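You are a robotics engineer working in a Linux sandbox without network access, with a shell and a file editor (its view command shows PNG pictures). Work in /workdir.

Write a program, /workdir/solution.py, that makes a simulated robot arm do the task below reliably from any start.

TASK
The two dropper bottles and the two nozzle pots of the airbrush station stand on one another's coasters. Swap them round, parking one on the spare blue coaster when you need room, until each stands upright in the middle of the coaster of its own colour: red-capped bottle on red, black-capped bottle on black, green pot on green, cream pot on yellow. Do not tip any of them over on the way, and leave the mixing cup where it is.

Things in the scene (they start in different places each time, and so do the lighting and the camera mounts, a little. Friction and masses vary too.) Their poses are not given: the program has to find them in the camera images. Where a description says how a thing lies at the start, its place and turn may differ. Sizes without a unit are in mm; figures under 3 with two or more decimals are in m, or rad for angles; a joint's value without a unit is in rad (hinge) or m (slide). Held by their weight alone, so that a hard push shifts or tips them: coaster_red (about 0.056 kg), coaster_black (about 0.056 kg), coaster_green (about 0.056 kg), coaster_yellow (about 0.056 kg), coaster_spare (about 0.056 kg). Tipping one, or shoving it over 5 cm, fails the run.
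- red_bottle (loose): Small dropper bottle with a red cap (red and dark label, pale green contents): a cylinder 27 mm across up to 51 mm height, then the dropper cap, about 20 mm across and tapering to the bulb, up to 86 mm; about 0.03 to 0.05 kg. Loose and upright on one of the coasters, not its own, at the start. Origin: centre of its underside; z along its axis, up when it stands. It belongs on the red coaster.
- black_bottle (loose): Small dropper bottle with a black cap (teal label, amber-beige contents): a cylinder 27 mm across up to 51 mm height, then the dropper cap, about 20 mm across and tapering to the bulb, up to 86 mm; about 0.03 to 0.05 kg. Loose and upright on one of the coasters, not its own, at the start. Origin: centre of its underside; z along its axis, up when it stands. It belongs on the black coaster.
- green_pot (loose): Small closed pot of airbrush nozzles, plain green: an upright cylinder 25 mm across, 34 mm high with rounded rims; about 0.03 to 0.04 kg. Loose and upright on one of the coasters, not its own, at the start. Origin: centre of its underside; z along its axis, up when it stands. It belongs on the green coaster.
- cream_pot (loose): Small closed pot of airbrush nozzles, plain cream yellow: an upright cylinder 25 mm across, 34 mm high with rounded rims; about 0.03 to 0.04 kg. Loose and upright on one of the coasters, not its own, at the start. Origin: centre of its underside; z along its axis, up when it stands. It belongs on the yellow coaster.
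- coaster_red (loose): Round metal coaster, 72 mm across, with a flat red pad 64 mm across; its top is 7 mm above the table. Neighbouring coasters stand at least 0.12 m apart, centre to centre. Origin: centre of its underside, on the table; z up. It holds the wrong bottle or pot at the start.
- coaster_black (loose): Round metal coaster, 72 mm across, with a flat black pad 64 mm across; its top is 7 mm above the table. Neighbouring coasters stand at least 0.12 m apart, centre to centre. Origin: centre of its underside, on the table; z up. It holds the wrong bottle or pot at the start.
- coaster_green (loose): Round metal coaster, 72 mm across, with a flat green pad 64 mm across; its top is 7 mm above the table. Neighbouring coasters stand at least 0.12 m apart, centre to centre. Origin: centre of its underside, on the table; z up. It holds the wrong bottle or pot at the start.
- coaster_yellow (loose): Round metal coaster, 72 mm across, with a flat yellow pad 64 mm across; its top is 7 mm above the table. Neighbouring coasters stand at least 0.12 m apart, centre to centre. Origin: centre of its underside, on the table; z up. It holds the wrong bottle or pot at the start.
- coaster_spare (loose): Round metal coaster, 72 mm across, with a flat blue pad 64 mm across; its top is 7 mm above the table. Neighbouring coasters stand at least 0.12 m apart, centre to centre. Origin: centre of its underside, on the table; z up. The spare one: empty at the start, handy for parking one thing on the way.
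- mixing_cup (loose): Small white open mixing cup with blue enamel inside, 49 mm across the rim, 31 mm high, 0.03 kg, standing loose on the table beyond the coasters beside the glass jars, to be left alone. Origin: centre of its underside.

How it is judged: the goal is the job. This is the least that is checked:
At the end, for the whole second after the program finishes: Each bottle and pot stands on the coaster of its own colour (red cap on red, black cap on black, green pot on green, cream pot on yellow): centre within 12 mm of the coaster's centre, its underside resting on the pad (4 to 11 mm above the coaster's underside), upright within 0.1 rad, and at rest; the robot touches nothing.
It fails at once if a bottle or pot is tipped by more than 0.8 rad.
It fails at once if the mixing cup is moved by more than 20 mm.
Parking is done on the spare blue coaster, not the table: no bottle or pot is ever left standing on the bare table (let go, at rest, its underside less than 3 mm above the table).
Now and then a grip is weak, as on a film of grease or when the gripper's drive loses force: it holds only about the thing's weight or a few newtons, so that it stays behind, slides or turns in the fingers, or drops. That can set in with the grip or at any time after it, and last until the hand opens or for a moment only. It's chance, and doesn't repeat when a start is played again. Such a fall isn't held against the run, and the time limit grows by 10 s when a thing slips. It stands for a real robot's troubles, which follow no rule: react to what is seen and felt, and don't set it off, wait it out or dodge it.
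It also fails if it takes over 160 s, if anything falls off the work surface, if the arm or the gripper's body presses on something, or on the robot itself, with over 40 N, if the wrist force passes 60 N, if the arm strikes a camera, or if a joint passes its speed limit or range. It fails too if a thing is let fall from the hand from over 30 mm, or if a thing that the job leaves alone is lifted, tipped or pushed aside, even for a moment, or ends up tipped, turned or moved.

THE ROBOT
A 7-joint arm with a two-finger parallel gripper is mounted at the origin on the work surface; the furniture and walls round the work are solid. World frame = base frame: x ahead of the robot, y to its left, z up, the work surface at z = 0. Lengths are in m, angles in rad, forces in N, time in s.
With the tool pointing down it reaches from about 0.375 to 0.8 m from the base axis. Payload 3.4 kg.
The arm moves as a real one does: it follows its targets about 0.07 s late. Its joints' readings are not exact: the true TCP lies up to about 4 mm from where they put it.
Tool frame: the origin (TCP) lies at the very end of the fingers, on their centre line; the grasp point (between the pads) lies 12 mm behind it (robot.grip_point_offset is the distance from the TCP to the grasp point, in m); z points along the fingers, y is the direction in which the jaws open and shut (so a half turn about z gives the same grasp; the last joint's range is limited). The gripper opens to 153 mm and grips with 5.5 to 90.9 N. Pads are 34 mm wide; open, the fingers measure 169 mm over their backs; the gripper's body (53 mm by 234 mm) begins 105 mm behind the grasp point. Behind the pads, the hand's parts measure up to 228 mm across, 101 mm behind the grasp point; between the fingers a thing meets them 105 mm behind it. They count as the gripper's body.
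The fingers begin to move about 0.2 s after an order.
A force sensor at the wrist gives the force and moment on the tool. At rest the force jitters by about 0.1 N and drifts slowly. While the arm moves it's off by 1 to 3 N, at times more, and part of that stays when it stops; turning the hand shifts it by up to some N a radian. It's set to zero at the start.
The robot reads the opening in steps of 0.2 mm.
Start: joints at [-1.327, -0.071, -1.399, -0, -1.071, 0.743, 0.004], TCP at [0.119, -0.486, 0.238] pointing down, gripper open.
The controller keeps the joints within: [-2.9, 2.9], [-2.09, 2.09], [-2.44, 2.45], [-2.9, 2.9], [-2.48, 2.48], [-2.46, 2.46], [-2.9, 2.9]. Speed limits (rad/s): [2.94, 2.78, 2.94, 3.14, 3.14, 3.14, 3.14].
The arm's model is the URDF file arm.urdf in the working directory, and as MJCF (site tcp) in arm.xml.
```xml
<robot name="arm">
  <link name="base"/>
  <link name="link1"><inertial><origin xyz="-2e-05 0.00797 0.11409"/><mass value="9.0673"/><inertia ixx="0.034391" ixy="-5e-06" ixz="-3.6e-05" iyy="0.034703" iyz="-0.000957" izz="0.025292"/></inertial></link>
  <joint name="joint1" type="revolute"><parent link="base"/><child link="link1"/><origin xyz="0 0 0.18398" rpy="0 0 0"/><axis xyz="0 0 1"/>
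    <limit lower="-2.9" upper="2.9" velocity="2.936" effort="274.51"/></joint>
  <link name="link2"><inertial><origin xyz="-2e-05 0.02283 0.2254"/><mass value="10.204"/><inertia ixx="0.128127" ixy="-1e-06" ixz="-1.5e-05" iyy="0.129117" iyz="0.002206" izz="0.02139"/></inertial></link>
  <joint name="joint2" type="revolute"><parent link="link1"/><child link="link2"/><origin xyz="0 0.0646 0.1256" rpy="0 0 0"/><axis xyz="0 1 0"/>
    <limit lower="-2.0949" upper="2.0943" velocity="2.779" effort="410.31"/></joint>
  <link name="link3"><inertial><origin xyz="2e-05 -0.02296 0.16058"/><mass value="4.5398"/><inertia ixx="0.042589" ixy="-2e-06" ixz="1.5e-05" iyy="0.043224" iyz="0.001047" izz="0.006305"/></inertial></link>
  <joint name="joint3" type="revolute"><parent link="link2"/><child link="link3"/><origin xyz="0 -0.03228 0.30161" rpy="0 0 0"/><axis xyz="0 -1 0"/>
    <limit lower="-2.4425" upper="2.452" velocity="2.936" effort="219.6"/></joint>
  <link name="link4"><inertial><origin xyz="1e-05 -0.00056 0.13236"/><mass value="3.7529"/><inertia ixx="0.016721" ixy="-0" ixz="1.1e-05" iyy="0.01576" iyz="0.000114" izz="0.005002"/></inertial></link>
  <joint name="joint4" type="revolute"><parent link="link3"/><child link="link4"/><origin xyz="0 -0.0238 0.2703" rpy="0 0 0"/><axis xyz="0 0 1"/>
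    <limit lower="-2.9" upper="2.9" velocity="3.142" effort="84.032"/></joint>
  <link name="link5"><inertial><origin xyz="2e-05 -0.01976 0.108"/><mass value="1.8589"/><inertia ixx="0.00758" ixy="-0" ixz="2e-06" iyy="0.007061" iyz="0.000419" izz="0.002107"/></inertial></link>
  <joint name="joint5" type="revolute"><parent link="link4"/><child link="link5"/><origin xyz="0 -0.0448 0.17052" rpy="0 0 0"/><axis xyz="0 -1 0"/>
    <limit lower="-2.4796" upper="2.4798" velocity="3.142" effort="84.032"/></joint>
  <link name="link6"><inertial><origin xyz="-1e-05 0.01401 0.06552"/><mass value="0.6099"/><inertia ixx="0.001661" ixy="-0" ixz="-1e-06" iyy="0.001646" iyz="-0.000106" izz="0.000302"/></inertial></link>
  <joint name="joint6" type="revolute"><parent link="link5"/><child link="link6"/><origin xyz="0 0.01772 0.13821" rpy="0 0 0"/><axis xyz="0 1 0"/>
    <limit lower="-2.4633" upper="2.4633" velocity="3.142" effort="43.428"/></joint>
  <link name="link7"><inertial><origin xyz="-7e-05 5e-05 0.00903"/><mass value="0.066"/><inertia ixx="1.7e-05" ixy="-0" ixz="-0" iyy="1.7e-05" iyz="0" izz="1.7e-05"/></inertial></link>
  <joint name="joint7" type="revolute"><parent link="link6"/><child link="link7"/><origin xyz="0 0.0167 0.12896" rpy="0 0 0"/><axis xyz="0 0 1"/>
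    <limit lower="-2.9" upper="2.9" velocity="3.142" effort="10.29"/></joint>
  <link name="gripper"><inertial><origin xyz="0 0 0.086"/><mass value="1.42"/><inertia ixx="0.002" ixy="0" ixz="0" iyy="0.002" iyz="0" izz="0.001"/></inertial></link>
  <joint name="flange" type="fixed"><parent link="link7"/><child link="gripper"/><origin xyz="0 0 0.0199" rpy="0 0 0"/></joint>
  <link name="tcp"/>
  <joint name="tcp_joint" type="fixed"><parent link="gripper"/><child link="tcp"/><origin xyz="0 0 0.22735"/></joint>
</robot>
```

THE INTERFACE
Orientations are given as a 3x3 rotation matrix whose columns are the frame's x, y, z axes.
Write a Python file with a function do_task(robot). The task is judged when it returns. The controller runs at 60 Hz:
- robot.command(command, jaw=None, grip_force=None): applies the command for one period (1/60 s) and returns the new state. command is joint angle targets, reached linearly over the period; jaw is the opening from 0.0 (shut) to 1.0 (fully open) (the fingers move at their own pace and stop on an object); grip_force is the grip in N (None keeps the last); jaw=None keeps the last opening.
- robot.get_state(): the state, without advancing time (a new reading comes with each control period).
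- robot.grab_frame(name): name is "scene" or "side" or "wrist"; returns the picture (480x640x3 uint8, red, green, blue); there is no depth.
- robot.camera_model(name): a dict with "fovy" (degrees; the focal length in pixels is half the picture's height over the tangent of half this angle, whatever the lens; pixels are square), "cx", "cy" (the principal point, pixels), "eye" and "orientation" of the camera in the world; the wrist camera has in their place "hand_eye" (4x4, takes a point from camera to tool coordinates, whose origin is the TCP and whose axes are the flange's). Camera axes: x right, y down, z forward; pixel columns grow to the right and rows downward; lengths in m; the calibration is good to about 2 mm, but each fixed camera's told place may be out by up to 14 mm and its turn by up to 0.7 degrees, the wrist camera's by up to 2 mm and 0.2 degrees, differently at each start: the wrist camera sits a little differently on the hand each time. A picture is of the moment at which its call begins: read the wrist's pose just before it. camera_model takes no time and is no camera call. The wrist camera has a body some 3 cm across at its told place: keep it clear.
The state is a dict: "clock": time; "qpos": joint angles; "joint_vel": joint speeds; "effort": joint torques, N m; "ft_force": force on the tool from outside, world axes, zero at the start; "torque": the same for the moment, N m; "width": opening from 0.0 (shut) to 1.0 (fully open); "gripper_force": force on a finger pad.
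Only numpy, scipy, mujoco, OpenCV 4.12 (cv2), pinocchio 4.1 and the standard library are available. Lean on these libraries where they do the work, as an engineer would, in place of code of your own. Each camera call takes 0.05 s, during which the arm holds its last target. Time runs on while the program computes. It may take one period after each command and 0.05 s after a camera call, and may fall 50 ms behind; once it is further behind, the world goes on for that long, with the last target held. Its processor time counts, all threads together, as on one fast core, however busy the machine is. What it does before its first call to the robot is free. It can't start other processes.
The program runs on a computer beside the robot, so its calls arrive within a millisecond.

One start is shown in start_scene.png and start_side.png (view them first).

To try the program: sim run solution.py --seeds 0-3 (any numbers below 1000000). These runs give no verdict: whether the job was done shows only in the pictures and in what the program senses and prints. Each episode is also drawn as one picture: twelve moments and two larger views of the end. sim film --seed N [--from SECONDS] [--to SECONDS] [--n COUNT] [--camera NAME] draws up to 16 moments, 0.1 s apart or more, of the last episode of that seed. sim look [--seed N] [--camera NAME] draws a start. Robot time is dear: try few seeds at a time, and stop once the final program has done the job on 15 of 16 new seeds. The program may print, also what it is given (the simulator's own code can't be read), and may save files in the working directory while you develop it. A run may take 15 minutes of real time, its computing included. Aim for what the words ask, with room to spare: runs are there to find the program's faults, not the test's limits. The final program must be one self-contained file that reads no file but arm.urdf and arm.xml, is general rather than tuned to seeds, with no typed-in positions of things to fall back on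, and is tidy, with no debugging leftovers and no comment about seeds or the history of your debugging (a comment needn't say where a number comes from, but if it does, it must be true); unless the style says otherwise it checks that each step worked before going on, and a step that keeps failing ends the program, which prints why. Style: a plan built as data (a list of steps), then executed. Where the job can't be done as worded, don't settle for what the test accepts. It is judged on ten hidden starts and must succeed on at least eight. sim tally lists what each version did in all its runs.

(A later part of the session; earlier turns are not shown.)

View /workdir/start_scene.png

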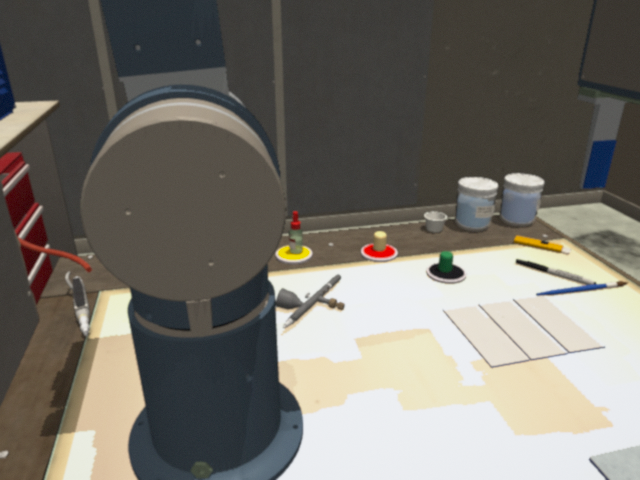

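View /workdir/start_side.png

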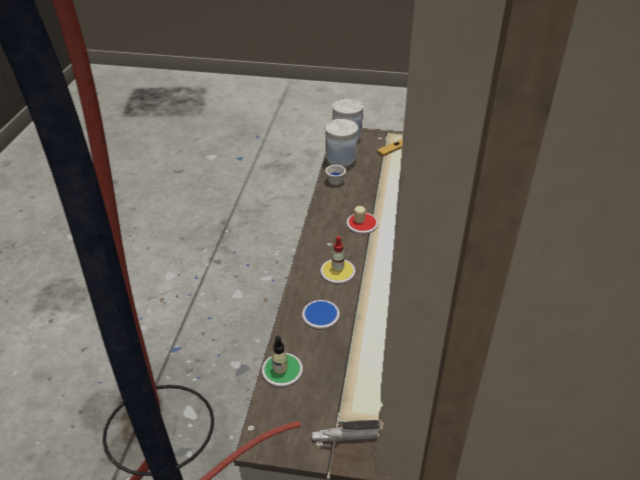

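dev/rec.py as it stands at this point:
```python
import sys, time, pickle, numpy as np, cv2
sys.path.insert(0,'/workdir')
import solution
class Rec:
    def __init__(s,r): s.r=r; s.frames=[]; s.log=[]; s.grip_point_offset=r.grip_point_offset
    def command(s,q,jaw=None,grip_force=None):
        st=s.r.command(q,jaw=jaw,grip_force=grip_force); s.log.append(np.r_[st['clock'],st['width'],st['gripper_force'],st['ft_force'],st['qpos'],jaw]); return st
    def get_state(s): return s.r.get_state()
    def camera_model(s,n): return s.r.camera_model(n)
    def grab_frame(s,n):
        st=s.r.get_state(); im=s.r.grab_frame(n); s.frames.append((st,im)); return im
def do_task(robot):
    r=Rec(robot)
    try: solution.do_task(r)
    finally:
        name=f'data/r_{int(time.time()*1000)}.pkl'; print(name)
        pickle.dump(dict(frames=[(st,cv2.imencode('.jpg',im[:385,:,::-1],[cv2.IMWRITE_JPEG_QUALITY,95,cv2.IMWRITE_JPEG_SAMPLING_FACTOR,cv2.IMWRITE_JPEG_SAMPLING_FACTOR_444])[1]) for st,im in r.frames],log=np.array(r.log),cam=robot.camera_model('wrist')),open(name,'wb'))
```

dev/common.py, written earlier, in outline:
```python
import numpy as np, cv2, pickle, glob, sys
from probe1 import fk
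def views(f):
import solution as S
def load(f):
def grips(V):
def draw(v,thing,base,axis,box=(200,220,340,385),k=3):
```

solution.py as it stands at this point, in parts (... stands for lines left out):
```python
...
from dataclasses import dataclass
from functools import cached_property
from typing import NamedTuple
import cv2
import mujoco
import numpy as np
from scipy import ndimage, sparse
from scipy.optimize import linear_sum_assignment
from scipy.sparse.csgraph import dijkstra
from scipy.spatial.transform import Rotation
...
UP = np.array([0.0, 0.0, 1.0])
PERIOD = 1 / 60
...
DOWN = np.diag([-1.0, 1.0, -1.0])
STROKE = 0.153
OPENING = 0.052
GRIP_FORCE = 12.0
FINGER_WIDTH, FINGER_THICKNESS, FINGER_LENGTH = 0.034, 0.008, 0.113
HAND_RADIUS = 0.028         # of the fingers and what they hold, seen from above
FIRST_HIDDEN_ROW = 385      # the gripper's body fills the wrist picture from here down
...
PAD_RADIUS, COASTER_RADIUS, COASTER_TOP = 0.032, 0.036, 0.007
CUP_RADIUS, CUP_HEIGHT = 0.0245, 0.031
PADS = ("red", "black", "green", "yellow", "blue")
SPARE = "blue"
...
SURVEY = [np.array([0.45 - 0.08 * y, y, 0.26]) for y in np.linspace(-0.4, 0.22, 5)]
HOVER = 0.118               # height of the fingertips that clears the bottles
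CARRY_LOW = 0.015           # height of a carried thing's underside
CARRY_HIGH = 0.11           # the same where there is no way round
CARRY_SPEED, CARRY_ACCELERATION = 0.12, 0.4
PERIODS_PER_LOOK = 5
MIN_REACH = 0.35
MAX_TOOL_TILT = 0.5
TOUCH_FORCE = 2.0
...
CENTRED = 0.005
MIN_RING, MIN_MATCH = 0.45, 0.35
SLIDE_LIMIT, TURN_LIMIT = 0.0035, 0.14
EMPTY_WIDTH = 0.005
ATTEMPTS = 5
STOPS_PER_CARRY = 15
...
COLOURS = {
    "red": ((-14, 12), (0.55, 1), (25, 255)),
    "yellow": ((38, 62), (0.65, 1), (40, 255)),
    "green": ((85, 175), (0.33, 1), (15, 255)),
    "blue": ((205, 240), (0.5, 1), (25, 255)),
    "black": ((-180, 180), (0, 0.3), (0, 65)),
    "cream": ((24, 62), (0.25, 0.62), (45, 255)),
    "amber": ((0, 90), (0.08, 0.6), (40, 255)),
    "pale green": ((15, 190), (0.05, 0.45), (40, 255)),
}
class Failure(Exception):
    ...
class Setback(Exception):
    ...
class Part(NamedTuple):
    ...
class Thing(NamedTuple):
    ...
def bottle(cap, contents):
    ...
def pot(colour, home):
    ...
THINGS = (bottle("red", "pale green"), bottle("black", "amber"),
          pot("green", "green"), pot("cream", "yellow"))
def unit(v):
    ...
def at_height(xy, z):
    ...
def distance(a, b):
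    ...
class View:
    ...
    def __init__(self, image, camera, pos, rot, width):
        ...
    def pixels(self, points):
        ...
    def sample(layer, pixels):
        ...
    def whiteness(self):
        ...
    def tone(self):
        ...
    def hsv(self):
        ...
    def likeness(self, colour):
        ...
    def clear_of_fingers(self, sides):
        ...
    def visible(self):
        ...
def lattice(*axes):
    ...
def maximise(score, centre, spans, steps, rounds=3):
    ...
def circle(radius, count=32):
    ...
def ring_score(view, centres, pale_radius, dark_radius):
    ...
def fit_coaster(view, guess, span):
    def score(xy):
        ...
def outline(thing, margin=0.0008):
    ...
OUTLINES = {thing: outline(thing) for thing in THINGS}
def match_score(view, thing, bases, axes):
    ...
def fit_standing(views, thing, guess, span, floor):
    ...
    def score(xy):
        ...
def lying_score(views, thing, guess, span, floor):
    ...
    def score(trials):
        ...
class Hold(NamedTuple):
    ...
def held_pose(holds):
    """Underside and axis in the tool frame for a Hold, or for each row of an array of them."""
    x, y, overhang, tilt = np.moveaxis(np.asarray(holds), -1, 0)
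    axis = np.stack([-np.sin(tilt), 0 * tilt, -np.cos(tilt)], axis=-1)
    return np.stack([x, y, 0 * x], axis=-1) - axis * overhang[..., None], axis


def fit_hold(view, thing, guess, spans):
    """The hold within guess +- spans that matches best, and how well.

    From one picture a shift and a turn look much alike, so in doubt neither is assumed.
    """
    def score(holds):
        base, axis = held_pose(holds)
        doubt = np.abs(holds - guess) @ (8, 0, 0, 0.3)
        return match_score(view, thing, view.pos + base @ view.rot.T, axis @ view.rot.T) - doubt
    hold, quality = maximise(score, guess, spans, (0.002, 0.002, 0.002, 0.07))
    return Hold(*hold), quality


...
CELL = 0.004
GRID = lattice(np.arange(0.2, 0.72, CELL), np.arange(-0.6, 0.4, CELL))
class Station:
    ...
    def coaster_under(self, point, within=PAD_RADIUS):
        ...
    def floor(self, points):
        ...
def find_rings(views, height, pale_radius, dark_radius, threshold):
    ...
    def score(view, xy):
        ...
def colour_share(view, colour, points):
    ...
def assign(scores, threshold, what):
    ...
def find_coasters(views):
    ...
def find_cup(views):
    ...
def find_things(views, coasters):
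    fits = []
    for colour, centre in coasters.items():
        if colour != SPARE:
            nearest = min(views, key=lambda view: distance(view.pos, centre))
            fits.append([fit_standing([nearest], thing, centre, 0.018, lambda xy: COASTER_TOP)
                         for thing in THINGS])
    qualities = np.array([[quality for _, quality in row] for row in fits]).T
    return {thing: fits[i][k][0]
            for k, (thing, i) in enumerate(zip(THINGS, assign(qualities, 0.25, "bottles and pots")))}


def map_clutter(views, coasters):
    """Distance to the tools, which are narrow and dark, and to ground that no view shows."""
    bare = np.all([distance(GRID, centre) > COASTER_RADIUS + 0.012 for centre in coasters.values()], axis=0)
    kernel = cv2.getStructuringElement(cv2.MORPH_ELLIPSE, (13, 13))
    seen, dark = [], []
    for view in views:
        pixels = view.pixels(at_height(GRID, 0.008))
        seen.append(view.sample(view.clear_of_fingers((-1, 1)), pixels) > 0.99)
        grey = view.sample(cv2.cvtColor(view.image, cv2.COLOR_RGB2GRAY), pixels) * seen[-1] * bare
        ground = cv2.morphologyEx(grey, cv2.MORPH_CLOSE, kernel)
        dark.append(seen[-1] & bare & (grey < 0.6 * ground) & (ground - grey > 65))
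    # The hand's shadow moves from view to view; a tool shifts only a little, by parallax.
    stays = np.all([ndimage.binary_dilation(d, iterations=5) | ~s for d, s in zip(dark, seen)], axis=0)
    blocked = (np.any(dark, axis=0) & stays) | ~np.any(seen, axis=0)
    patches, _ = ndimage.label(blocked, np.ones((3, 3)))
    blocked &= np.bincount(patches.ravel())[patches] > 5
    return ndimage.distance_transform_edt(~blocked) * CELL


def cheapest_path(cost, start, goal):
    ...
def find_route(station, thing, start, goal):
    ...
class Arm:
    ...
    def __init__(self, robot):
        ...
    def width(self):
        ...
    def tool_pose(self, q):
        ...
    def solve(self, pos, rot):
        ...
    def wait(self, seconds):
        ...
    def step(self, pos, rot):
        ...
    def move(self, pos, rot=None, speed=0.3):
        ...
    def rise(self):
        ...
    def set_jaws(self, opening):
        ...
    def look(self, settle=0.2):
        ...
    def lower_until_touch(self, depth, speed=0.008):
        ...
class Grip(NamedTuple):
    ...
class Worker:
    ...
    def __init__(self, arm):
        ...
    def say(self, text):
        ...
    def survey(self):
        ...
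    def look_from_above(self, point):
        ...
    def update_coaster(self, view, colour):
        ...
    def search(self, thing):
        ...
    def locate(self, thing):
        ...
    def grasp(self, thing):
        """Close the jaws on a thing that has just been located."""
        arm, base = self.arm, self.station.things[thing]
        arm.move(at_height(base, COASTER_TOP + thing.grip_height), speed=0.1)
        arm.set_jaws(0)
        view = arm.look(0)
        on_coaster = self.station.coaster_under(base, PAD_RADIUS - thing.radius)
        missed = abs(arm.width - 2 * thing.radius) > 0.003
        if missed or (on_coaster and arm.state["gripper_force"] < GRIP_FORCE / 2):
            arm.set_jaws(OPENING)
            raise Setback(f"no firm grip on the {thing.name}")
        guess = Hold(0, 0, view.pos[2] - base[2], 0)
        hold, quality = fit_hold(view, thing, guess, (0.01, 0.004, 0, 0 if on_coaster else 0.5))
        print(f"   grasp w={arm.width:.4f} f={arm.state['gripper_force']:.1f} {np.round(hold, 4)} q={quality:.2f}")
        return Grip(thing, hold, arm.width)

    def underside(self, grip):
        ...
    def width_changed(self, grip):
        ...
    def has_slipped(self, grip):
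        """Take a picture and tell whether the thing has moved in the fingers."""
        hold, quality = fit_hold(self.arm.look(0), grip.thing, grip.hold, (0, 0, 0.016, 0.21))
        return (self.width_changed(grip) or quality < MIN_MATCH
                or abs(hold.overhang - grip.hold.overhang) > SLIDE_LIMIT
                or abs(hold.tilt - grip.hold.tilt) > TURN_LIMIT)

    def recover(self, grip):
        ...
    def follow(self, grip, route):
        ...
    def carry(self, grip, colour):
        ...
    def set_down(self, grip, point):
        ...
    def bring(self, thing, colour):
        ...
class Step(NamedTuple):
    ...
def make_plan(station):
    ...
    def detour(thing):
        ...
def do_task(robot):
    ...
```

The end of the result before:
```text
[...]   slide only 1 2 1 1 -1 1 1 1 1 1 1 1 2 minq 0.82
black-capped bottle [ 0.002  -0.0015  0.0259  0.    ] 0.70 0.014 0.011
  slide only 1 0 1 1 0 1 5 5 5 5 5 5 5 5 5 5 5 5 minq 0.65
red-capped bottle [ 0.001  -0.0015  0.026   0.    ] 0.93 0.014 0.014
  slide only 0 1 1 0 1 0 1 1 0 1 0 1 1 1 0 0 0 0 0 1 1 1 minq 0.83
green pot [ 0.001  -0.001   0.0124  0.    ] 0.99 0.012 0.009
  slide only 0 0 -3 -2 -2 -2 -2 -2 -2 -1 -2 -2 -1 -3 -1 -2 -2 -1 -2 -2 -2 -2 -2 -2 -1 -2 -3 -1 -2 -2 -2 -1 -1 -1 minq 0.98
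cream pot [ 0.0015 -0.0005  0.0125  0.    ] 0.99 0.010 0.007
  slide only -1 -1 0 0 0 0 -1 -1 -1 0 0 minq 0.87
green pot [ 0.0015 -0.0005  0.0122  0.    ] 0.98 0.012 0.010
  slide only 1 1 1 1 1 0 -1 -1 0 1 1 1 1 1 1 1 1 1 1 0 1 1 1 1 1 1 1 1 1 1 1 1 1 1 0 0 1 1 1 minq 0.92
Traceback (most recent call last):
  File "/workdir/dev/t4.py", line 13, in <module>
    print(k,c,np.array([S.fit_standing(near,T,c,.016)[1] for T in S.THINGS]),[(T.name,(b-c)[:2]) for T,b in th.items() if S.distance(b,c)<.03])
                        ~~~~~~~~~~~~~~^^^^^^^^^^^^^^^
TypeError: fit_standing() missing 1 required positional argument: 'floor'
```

```bash
cd /workdir; sed -i 's/or abs(hold.overhang - grip.hold.overhang) > SLIDE_LIMIT/or hold.overhang - grip.hold.overhang > SLIDE_LIMIT/' solution.py; sim run dev/rec.py --seeds 4-7 > data/log1.txt; grep -v 'locate\|touch\|h=0.015\|check:\|move:\|park:' data/log1.txt; grep -o 'locate.*' data/log1.txt | awk '{print $NF,$2}' | sort | head -5
```

```text
seed 4: ran (78.05 s, 0.62 s of it while the program computed)
  peaks (forces smoothed over 0.04 s; joint_speed as a share of its limit): {'wrist_N': 11.75, 'joint_speed': 0.47}
  printed:
       grasp w=0.0246 f=12.0 [ 0.001  -0.0005  0.0106  0.    ] q=0.97
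     18.6 s  the green pot stands on the blue coaster, 0.8 mm off centre
       grasp w=0.0246 f=12.0 [ 0.0005 -0.001   0.0105  0.    ] q=0.99
     28.4 s  the cream pot stands on the yellow coaster, 0.5 mm off centre
       grasp w=0.0246 f=12.0 [ 0.001  -0.001   0.0106  0.    ] q=0.98
     38.6 s  the green pot stands on the green coaster, 0.8 mm off centre
       grasp w=0.0268 f=12.0 [ 0.     -0.002   0.0228  0.    ] q=0.84
     51.0 s  the red-capped bottle stands on the blue coaster, 1.8 mm off centre
       grasp w=0.0268 f=12.0 [ 0.     -0.002   0.0229  0.    ] q=0.81
     60.2 s  the black-capped bottle stands on the black coaster, 0.3 mm off centre
       grasp w=0.0268 f=12.0 [ 0.001  -0.002   0.0229  0.    ] q=0.72
     70.4 s  the red-capped bottle stands on the red coaster, 0.6 mm off centre
     72.2 s  the green pot stands on the green coaster, 0.8 mm off centre
     73.5 s  the cream pot stands on the yellow coaster, 0.7 mm off centre
     75.2 s  the red-capped bottle stands on the red coaster, 0.6 mm off centre
     76.5 s  the black-capped bottle stands on the black coaster, 0.3 mm off centre
     76.5 s  done
    data/r_1799219816551.pkl
seed 5: ran (86.18 s, 0.73 s of it while the program computed)
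  peaks (forces smoothed over 0.04 s; joint_speed as a share of its limit): {'wrist_N': 10.4, 'joint_speed': 0.44}
  printed:
       grasp w=0.0268 f=12.0 [ 0.001  -0.0025  0.0228  0.    ] q=0.88
     16.0 s  the black-capped bottle stands on the blue coaster, 0.4 mm off centre
       grasp w=0.0246 f=12.0 [ 0.001  -0.001   0.0106  0.    ] q=0.97
     28.4 s  the green pot stands on the green coaster, 0.6 mm off centre
       grasp w=0.0268 f=12.0 [ 0.0005 -0.0025  0.0229  0.    ] q=0.85
     41.2 s  the black-capped bottle stands on the black coaster, 0.7 mm off centre
       grasp w=0.0268 f=12.0 [ 0.0005 -0.0025  0.0229  0.    ] q=0.75
     51.5 s  the red-capped bottle stands on the blue coaster, 0.6 mm off centre
       grasp w=0.0246 f=12.0 [ 0.0015 -0.001   0.0106  0.    ] q=0.99
     64.5 s  the cream pot stands on the yellow coaster, 1.2 mm off centre
       grasp w=0.0268 f=12.0 [ 0.     -0.0025  0.0229  0.    ] q=0.78
     80.5 s  the red-capped bottle stands on the red coaster, 0.9 mm off centre
     80.9 s  the red-capped bottle stands on the red coaster, 0.9 mm off centre
     82.2 s  the black-capped bottle stands on the black coaster, 0.7 mm off centre
     83.4 s  the cream pot stands on the yellow coaster, 0.5 mm off centre
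     84.5 s  the green pot stands on the green coaster, 1.0 mm off centre
     84.5 s  done
    data/r_1799219866230.pkl
seed 6: ran (88.7 s, 0.7 s of it while the program computed)
  peaks (forces smoothed over 0.04 s; joint_speed as a share of its limit): {'wrist_N': 10.97, 'joint_speed': 0.42}
  printed:
       grasp w=0.0268 f=12.0 [ 0.002  -0.002   0.0228  0.    ] q=0.74
     11.8 s  the red-capped bottle has slid by 1 mm and turned by -0.04 rad
       recover w=0.0268 f=12.0 [-0.0005 -0.002   0.0233 -0.035 ] q=0.81
     14.0 s  set the red-capped bottle down to grip it afresh
       grasp w=0.0268 f=12.0 [ 0.002  -0.002   0.0229  0.    ] q=0.72
     17.8 s  the red-capped bottle has slid by 6 mm and turned by -0.05 rad
       recover w=0.0268 f=12.0 [ 0.0015 -0.002   0.0289 -0.0525] q=0.77
     23.2 s  the red-capped bottle stands on the blue coaster, 1.4 mm off centre
       grasp w=0.0268 f=12.0 [ 0.0015 -0.002   0.0228  0.    ] q=0.92
     28.8 s  the black-capped bottle has slid by 4 mm and turned by 0.00 rad
       recover w=0.0268 f=12.0 [ 0.001  -0.002   0.0263  0.    ] q=0.84
     34.8 s  the black-capped bottle stands on the black coaster, 1.3 mm off centre
       grasp w=0.0268 f=12.0 [ 0.002  -0.002   0.0229  0.    ] q=0.80
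     38.8 s  the red-capped bottle has slid by 1 mm and turned by 0.02 rad
       recover w=0.0268 f=12.0 [ 0.0025 -0.002   0.0234  0.0175] q=0.80
     45.0 s  the red-capped bottle stands on the red coaster, 2.4 mm off centre
       grasp w=0.0246 f=12.0 [ 0.0005 -0.001   0.0106  0.    ] q=0.99
     59.1 s  the green pot stands on the blue coaster, 1.5 mm off centre
       grasp w=0.0246 f=12.0 [ 0.0005 -0.001   0.0106  0.    ] q=0.99
     69.0 s  the cream pot stands on the yellow coaster, 0.9 mm off centre
       grasp w=0.0246 f=12.0 [ 0.001  -0.001   0.0106  0.    ] q=0.99
     81.0 s  the green pot stands on the green coaster, 0.6 mm off centre
     82.9 s  the red-capped bottle stands on the red coaster, 2.4 mm off centre
     84.5 s  the black-capped bottle stands on the black coaster, 1.3 mm off centre
     85.8 s  the green pot stands on the green coaster, 0.1 mm off centre
     87.0 s  the cream pot stands on the yellow coaster, 1.2 mm off centre
     87.0 s  done
    data/r_1799219833640.pkl
seed 7: ran (95.9 s, 0.8 s of it while the program computed)
  peaks (forces smoothed over 0.04 s; joint_speed as a share of its limit): {'wrist_N': 11.36, 'joint_speed': 0.44}
  printed:
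      6.7 s  could not make out all the bottles and pots
       grasp w=0.0268 f=12.0 [ 0.0005 -0.001   0.0229  0.    ] q=0.76
     19.8 s  the red-capped bottle has slid by 1 mm and turned by -0.02 rad
       recover w=0.0268 f=12.0 [ 0.     -0.001   0.0239 -0.0175] q=0.77
     25.4 s  the red-capped bottle stands on the blue coaster, 2.1 mm off centre
       grasp w=0.0268 f=12.0 [ 0.0005 -0.001   0.0228  0.    ] q=0.85
     41.8 s  the black-capped bottle stands on the black coaster, 1.1 mm off centre
       grasp w=0.0268 f=12.0 [ 0.0015 -0.0005  0.0228  0.    ] q=0.83
     45.9 s  the red-capped bottle has slid by 3 mm and turned by 0.00 rad
       recover w=0.0268 f=12.0 [ 0.0025 -0.0005  0.0253  0.    ] q=0.80
     57.2 s  the red-capped bottle stands on the red coaster, 2.4 mm off centre
       grasp w=0.0246 f=12.0 [0.0005 0.     0.0106 0.    ] q=0.99
     69.0 s  the green pot stands on the blue coaster, 0.5 mm off centre
       grasp w=0.0246 f=12.0 [0.001  0.     0.0106 0.    ] q=0.99
     79.3 s  the cream pot stands on the yellow coaster, 1.0 mm off centre
       grasp w=0.0246 f=12.0 [0.0005 0.     0.0106 0.    ] q=0.99
     88.8 s  the green pot stands on the green coaster, 0.4 mm off centre
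     90.2 s  the black-capped bottle stands on the black coaster, 0.5 mm off centre
     91.5 s  the green pot stands on the green coaster, 0.9 mm off centre
     93.0 s  the cream pot stands on the yellow coaster, 1.0 mm off centre
     94.1 s  the red-capped bottle stands on the red coaster, 2.2 mm off centre
     94.1 s  done
    data/r_1799219900826.pkl
seed 4 drawn, picture: /workdir/pics/film_13_4.png
seed 5 drawn, picture: /workdir/pics/film_13_5.png
seed 6 drawn, picture: /workdir/pics/film_13_6.png
seed 7 drawn, picture: /workdir/pics/film_13_7.png
4 run
q=0.50 black-capped
q=0.51 black-capped
q=0.51 black-capped
q=0.52 red-capped
q=0.52 red-capped
```

```bash
cd /workdir; cat > dev/t11.py <<'E'
from common import *
T=S.THINGS
V,L=load('data/r_1799219900826.pkl'); V5=V[:5]
co=S.find_coasters(V5); ims=[]
for k,c in co.items():
    v=min(V5,key=lambda v:S.distance(v.pos,c))
    F=[S.fit_standing([v],t,c,.018,lambda xy:.007) for t in T]; print(k,c,np.array([f[1] for f in F]))
    u=v.pixels(c[None])[0].astype(int); i=int(np.argmax([f[1] for f in F]))
    ims.append(cv2.resize(draw(v,T[i],F[i][0],S.UP,(u[0]-56,u[1]-56,u[0]+56,u[1]+76),4),(420,495)))
for f,o in {'data/r_1799219833640.pkl':[0,0,1,0],'data/r_1799219900826.pkl':[0,1,0]}.items():
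    V,L=load(f); V=[v for v in V if v.pos[2]<.2]
    for g,k in zip(grips(V),o):
        th=T[k]; oh=g[0].pos[2]-0.007
        h,q=S.fit_hold(g[0],th,S.Hold(0,0,oh,0),(.01,.004,0,0))
        A=[S.fit_hold(v,th,h,(0,0,.016,.21))[0] for v in g[1:]]
        print(th.name,np.array(h),' '.join(f'{(a.overhang-oh)*1000:.0f}/{a.tilt*100:.0f}' for a in A))
        j=int(np.argmax([a.overhang for a in A]))
        for v,hh in((g[0],h),(g[j+1],A[j])):
            b,a=S.held_pose(hh); ims.append(draw(v,th,v.pos+v.rot@b,v.rot@a))
ims.insert(5,ims[0]*0)
sheet(ims[:18],6)
E
python dev/t11.py
```

View /workdir/data/m.png

```text
red [0.4348 0.2274 0.007 ] [0.3311 0.5206 0.0079 0.5293]
black [ 0.4168 -0.3536  0.007 ] [0.205  0.2478 0.0132 0.0889]
green [ 0.4329 -0.1586  0.007 ] [0.0774 0.084  0.4066 0.9436]
yellow [0.4508 0.0884 0.007 ] [0.0251 0.039  0.9862 0.0549]
blue [ 0.5278 -0.2669  0.007 ] [0.0131 0.0279 0.     0.0116]
red-capped bottle [ 0.002  -0.002   0.0228  0.    ] -1/2 -1/2 0/2 -1/2
red-capped bottle [ 0.002  -0.002   0.0229  0.    ] -1/2 -1/2 -1/2 -1/2 -1/2 8/-7 7/-5 7/-5 8/-7 6/-4 7/-5 6/-5 7/-5 -1/2 -1/2 -1/2 -1/2 -1/2
black-capped bottle [ 0.0015 -0.002   0.0228  0.    ] 1/0 1/0 0/0 1/0 1/0 0/0 1/0 1/0 1/0 1/0 1/0 1/0 1/0 0/0 0/0 1/0 4/0 4/0 4/0 4/0 5/0 4/0 4/0 5/0 4/0 5/0 4/0 3/0 4/0 3/0 5/0 4/0 4/0 4/0 5/0 4/0 4/0 5/0
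red-capped bottle [ 0.002  -0.002   0.0229  0.    ] -1/2 -1/2 -1/2 -1/2 -1/2 -1/2 7/-7 6/-5 6/-5 6/-5 6/-5 6/-5 6/-5 -1/2 -1/2 -1/2 -1/2 -1/2 -1/2 -1/2 -1/2 -1/2 -1/2 -1/2 -1/2 -1/2 -1/2 -1/2 -1/2
red-capped bottle [ 0.     -0.001   0.0229  0.    ] -1/0 -2/0 -1/0 -1/0 0/-2 1/-2 0/-2 1/-2 1/-2 1/-2 1/-2 1/-2 1/-2 1/-2 2/-4 1/-2 2/-4 -2/0 -2/0 -2/0 -3/0 -3/0 -2/0
black-capped bottle [ 0.0005 -0.001   0.0228  0.    ] 1/0 1/0 0/0 0/0 1/0 1/0 1/0 1/0 1/0 1/0 1/0 1/0 1/0 1/0 -1/0 1/0 0/0 0/0 0/0 1/0 1/0 0/0 0/0 0/0 1/0 0/0 -1/0 1/0 0/0 1/0 0/0 0/0 0/0 1/0 1/0 1/0 1/0 0/0 1/0 1/0 -1/0 1/0 1/0 1/0 1/0 0/0 1/0 0/0 -1/0 1/0 0/0 1/0 1/0 1/0 0/0 0/0 0/0 1/0 0/0 -1/2 1/0 1/0 0/0 1/0 1/0 0/0 0/0 1/0 1/0 1/0 1/0
red-capped bottle [ 0.0015 -0.0005  0.0228  0.    ] 1/0 1/0 0/0 0/0 0/0 1/0 2/0 1/0 1/0 6/-5 1/0 1/0 1/0 2/0 2/0 2/0 4/-2 2/0 1/0 2/0 0/2 1/0 0/0 1/0 1/0 6/-4 2/0 1/0 6/-5 6/-4 2/0 2/0 6/-4 6/-4 2/0 6/-4 6/-4 2/0 6/-4 2/0 6/-4 6/-4 6/-4 1/0 2/0 6/-4 6/-4 6/-4 6/-4 1/0 2/0 2/0 1/0 0/0 1/0 1/0 0/0 1/0 1/0 2/0 3/-2 -1/2 0/0 1/0 0/0
```

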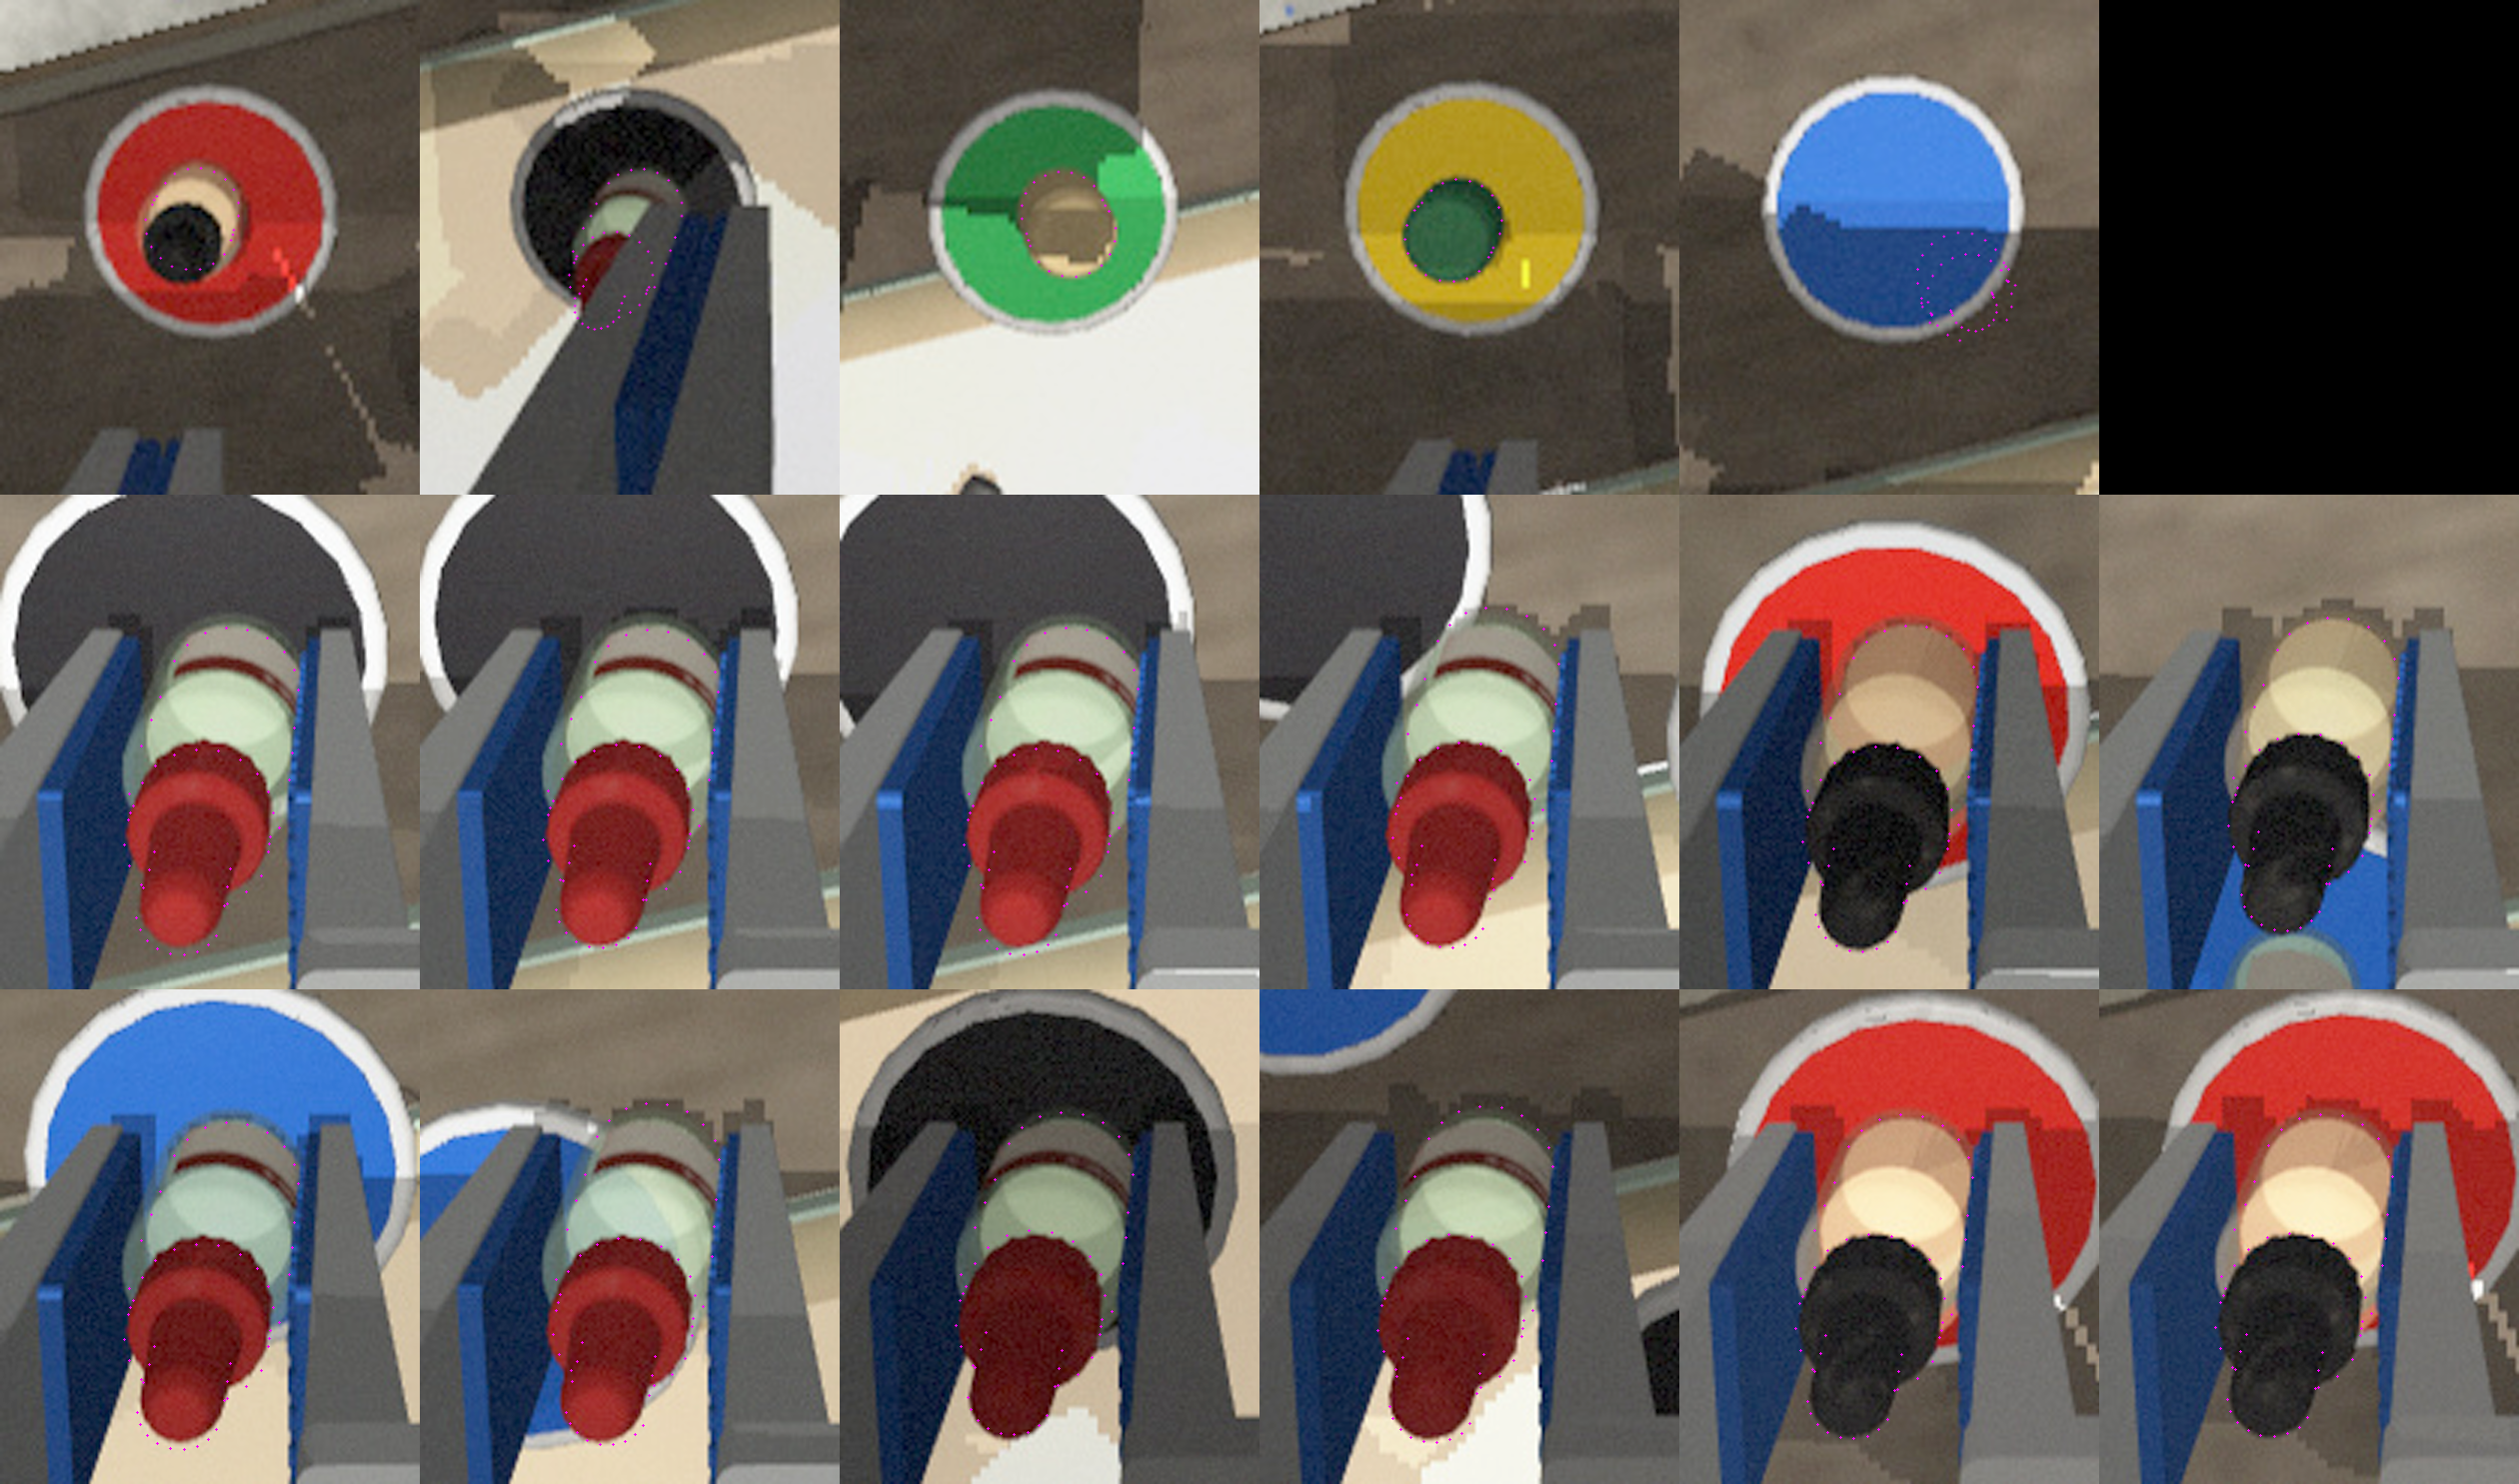

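```bash
cd /workdir; python - <<'E'
s=open('solution.py').read()
def rep(a,b):
    global s
    assert s.count(a)==1,(a,s.count(a)); s=s.replace(a,b)
def between(a,b,new):
    global s
    i=s.index(a); j=s.index(b,i) if b else len(s); s=s[:i]+new+s[j:]
between('def fit_hold','# -----','''def fit_hold(view, thing, guess, spans, doubt=(0.1, 0, 0, 0.12)):
    """The hold within guess +- spans that matches best, and how well.

    In one picture a slide, a shift and a turn look much alike, so any change in one
    of the four figures must improve the match by that figure's doubt.
    """
    def score(holds):
        base, axis = held_pose(holds)
        match = match_score(view, thing, view.pos + base @ view.rot.T, axis @ view.rot.T)
        return match - ~np.isclose(holds, guess) @ doubt
    hold, quality = maximise(score, guess, spans, (0.002, 0.002, 0.002, 0.07))
    return Hold(*hold), quality


''')
rep("return match - ~np.isclose(holds, guess) @ doubt","return match - np.where(np.isclose(holds, guess), 0, doubt).sum(axis=1)")
rep('(0.01, 0.004, 0, 0 if on_coaster else 0.5))','(0.01, 0.004, 0, 0.49), doubt=(0, 0, 0, 0.2))')
between('    fits = []\n','    qualities =','''    def best_fit(thing, centre):
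        nearest = sorted(views, key=lambda view: distance(view.pos, centre))[:3]
        return max((fit_standing([view], thing, centre, 0.018, lambda xy: COASTER_TOP) for view in nearest),
                   key=lambda fit: fit[1])
    fits = [[best_fit(thing, centre) for colour, centre in coasters.items() if colour != SPARE]
            for thing in THINGS]
''')
between('    qualities =','def map_clutter','''    qualities = np.array([[quality for _, quality in row] for row in fits])
    places = assign(qualities, MIN_MATCH, "bottles and pots")
    return {thing: row[place][0] for thing, row, place in zip(THINGS, fits, places)}


''')
open('solution.py','w').write(s)
E
cat > dev/t12.py <<'E'
from common import *
import re
T=S.THINGS
def which(v):
    oh=v.pos[2]-.007
    return max(T,key=lambda t:S.fit_hold(v,t,S.Hold(0,0,oh,0),(.006,.004,0,0),(0,0,0,0))[1]-(abs(v.width-2*t.radius)>.0012))
for f in sorted(glob.glob('data/r_*.pkl')):
    V,L=load(f); SV=[v for v in V if v.pos[2]>.2][:5]
    co=S.find_coasters(SV)
    Q=np.array([[max(S.fit_standing([v],t,c,.018,lambda xy:.007)[1] for v in sorted(SV,key=lambda v:S.distance(v.pos,c))[:3]) for k,c in co.items() if k!='blue'] for t in T])
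    import itertools
    tot=sorted((Q[range(4),p].sum(),Q[range(4),p].min()) for p in itertools.permutations(range(4)))
    print(f,'ident min %.2f margin %.2f'%(tot[-1][1],tot[-1][0]-tot[-2][0]))
    for g in grips([v for v in V if v.pos[2]<.2]):
        th=which(g[0]); oh=g[0].pos[2]-0.007
        h,q=S.fit_hold(g[0],th,S.Hold(0,0,oh,0),(.01,.004,0,.49),(0,0,0,.2))
        A=[S.fit_hold(v,th,h,(0,0,.016,.21)) for v in g[1:]]
        d=np.array([a for a,q in A])-h
        print(f'  {th.name:20s} tilt0 {h.tilt:.2f} slide {d[:,2].min()*1e3:5.1f} {d[:,2].max()*1e3:5.1f} tilt {abs(d[:,3]).max():.2f} minq {min(q for a,q in A):.2f}')
        for v in g: v.__dict__.clear()
E
python dev/t12.py
```

```text
data/r_1799218953834.pkl ident min 0.61 margin 0.92
  green pot            tilt0 0.00 slide  -1.0   1.0 tilt 0.00 minq 0.98
  cream pot            tilt0 0.00 slide  -2.0  -0.5 tilt 0.00 minq 0.71
  red-capped bottle    tilt0 0.00 slide  -0.5  -0.5 tilt 0.00 minq 0.77
  black-capped bottle  tilt0 0.00 slide   0.0   2.0 tilt 0.00 minq 0.62
  green pot            tilt0 0.00 slide   0.0   1.0 tilt 0.00 minq 0.92
data/r_1799219002221.pkl ident min 0.63 margin 0.76
  red-capped bottle    tilt0 0.00 slide  -0.5   1.5 tilt 0.00 minq 0.82
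  black-capped bottle  tilt0 0.00 slide   0.0   5.5 tilt 0.00 minq 0.65
  red-capped bottle    tilt0 0.00 slide   0.0   1.0 tilt 0.00 minq 0.83
  green pot            tilt0 0.00 slide  -1.0   0.5 tilt 0.00 minq 0.98
  cream pot            tilt0 0.00 slide  -0.5   0.0 tilt 0.00 minq 0.87
  green pot            tilt0 0.00 slide  -0.5   1.0 tilt 0.00 minq 0.92
data/r_1799219003252.pkl ident min 0.76 margin 1.01
  red-capped bottle    tilt0 0.00 slide   1.0   2.0 tilt 0.00 minq 0.68
  black-capped bottle  tilt0 0.00 slide  -0.5   0.0 tilt 0.00 minq 0.70
  green pot            tilt0 0.00 slide  -0.5   1.0 tilt 0.00 minq 0.91
  cream pot            tilt0 0.00 slide  -2.0   0.5 tilt 0.00 minq 0.83
  red-capped bottle    tilt0 0.00 slide  -0.5   1.0 tilt 0.00 minq 0.72
data/r_1799219816551.pkl ident min 0.59 margin 0.81
  green pot            tilt0 0.00 slide  -1.0   1.0 tilt 0.00 minq 0.83
  cream pot            tilt0 0.00 slide  -2.0  -0.5 tilt 0.00 minq 0.71
  green pot            tilt0 0.00 slide  -0.5   0.5 tilt 0.00 minq 0.95
  red-capped bottle    tilt0 0.00 slide  -1.0   0.5 tilt 0.00 minq 0.69
  black-capped bottle  tilt0 0.00 slide   0.5   1.0 tilt 0.00 minq 0.75
  red-capped bottle    tilt0 0.00 slide   0.5   3.5 tilt 0.00 minq 0.70
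data/r_1799219833640.pkl ident min 0.61 margin 0.85
  red-capped bottle    tilt0 0.00 slide   0.5   1.0 tilt 0.00 minq 0.74
  red-capped bottle    tilt0 0.00 slide   0.0   0.5 tilt 0.00 minq 0.69
  black-capped bottle  tilt0 0.00 slide   0.0   5.0 tilt 0.00 minq 0.79
  red-capped bottle    tilt0 0.00 slide   0.0   0.5 tilt 0.00 minq 0.71
  green pot            tilt0 0.00 slide  -1.5   0.0 tilt 0.00 minq 0.99
  cream pot            tilt0 0.00 slide  -1.5   0.5 tilt 0.00 minq 0.79
  green pot            tilt0 0.00 slide  -1.0   0.5 tilt 0.00 minq 0.96
data/r_1799219866230.pkl ident min 0.65 margin 0.74
  black-capped bottle  tilt0 0.00 slide   0.0   0.5 tilt 0.00 minq 0.81
  green pot            tilt0 0.00 slide  -1.5   0.0 tilt 0.00 minq 0.96
  black-capped bottle  tilt0 0.00 slide  -0.5   0.5 tilt 0.00 minq 0.73
  red-capped bottle    tilt0 0.00 slide  -0.5   2.5 tilt 0.00 minq 0.71
  cream pot            tilt0 0.00 slide  -0.5   1.5 tilt 0.00 minq 0.75
  red-capped bottle    tilt0 0.00 slide  -1.0   0.0 tilt 0.00 minq 0.71
data/r_1799219900826.pkl ident min 0.58 margin 0.66
  red-capped bottle    tilt0 0.00 slide  -1.0   1.0 tilt 0.00 minq 0.70
  black-capped bottle  tilt0 0.00 slide  -0.5   0.5 tilt 0.00 minq 0.77
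  red-capped bottle    tilt0 0.00 slide   0.0   4.5 tilt 0.00 minq 0.73
  green pot            tilt0 0.00 slide  -0.5   0.5 tilt 0.00 minq 0.99
  cream pot            tilt0 0.00 slide  -1.5   0.0 tilt 0.00 minq 0.85
  green pot            tilt0 0.00 slide  -2.0   0.0 tilt 0.00 minq 0.90
```

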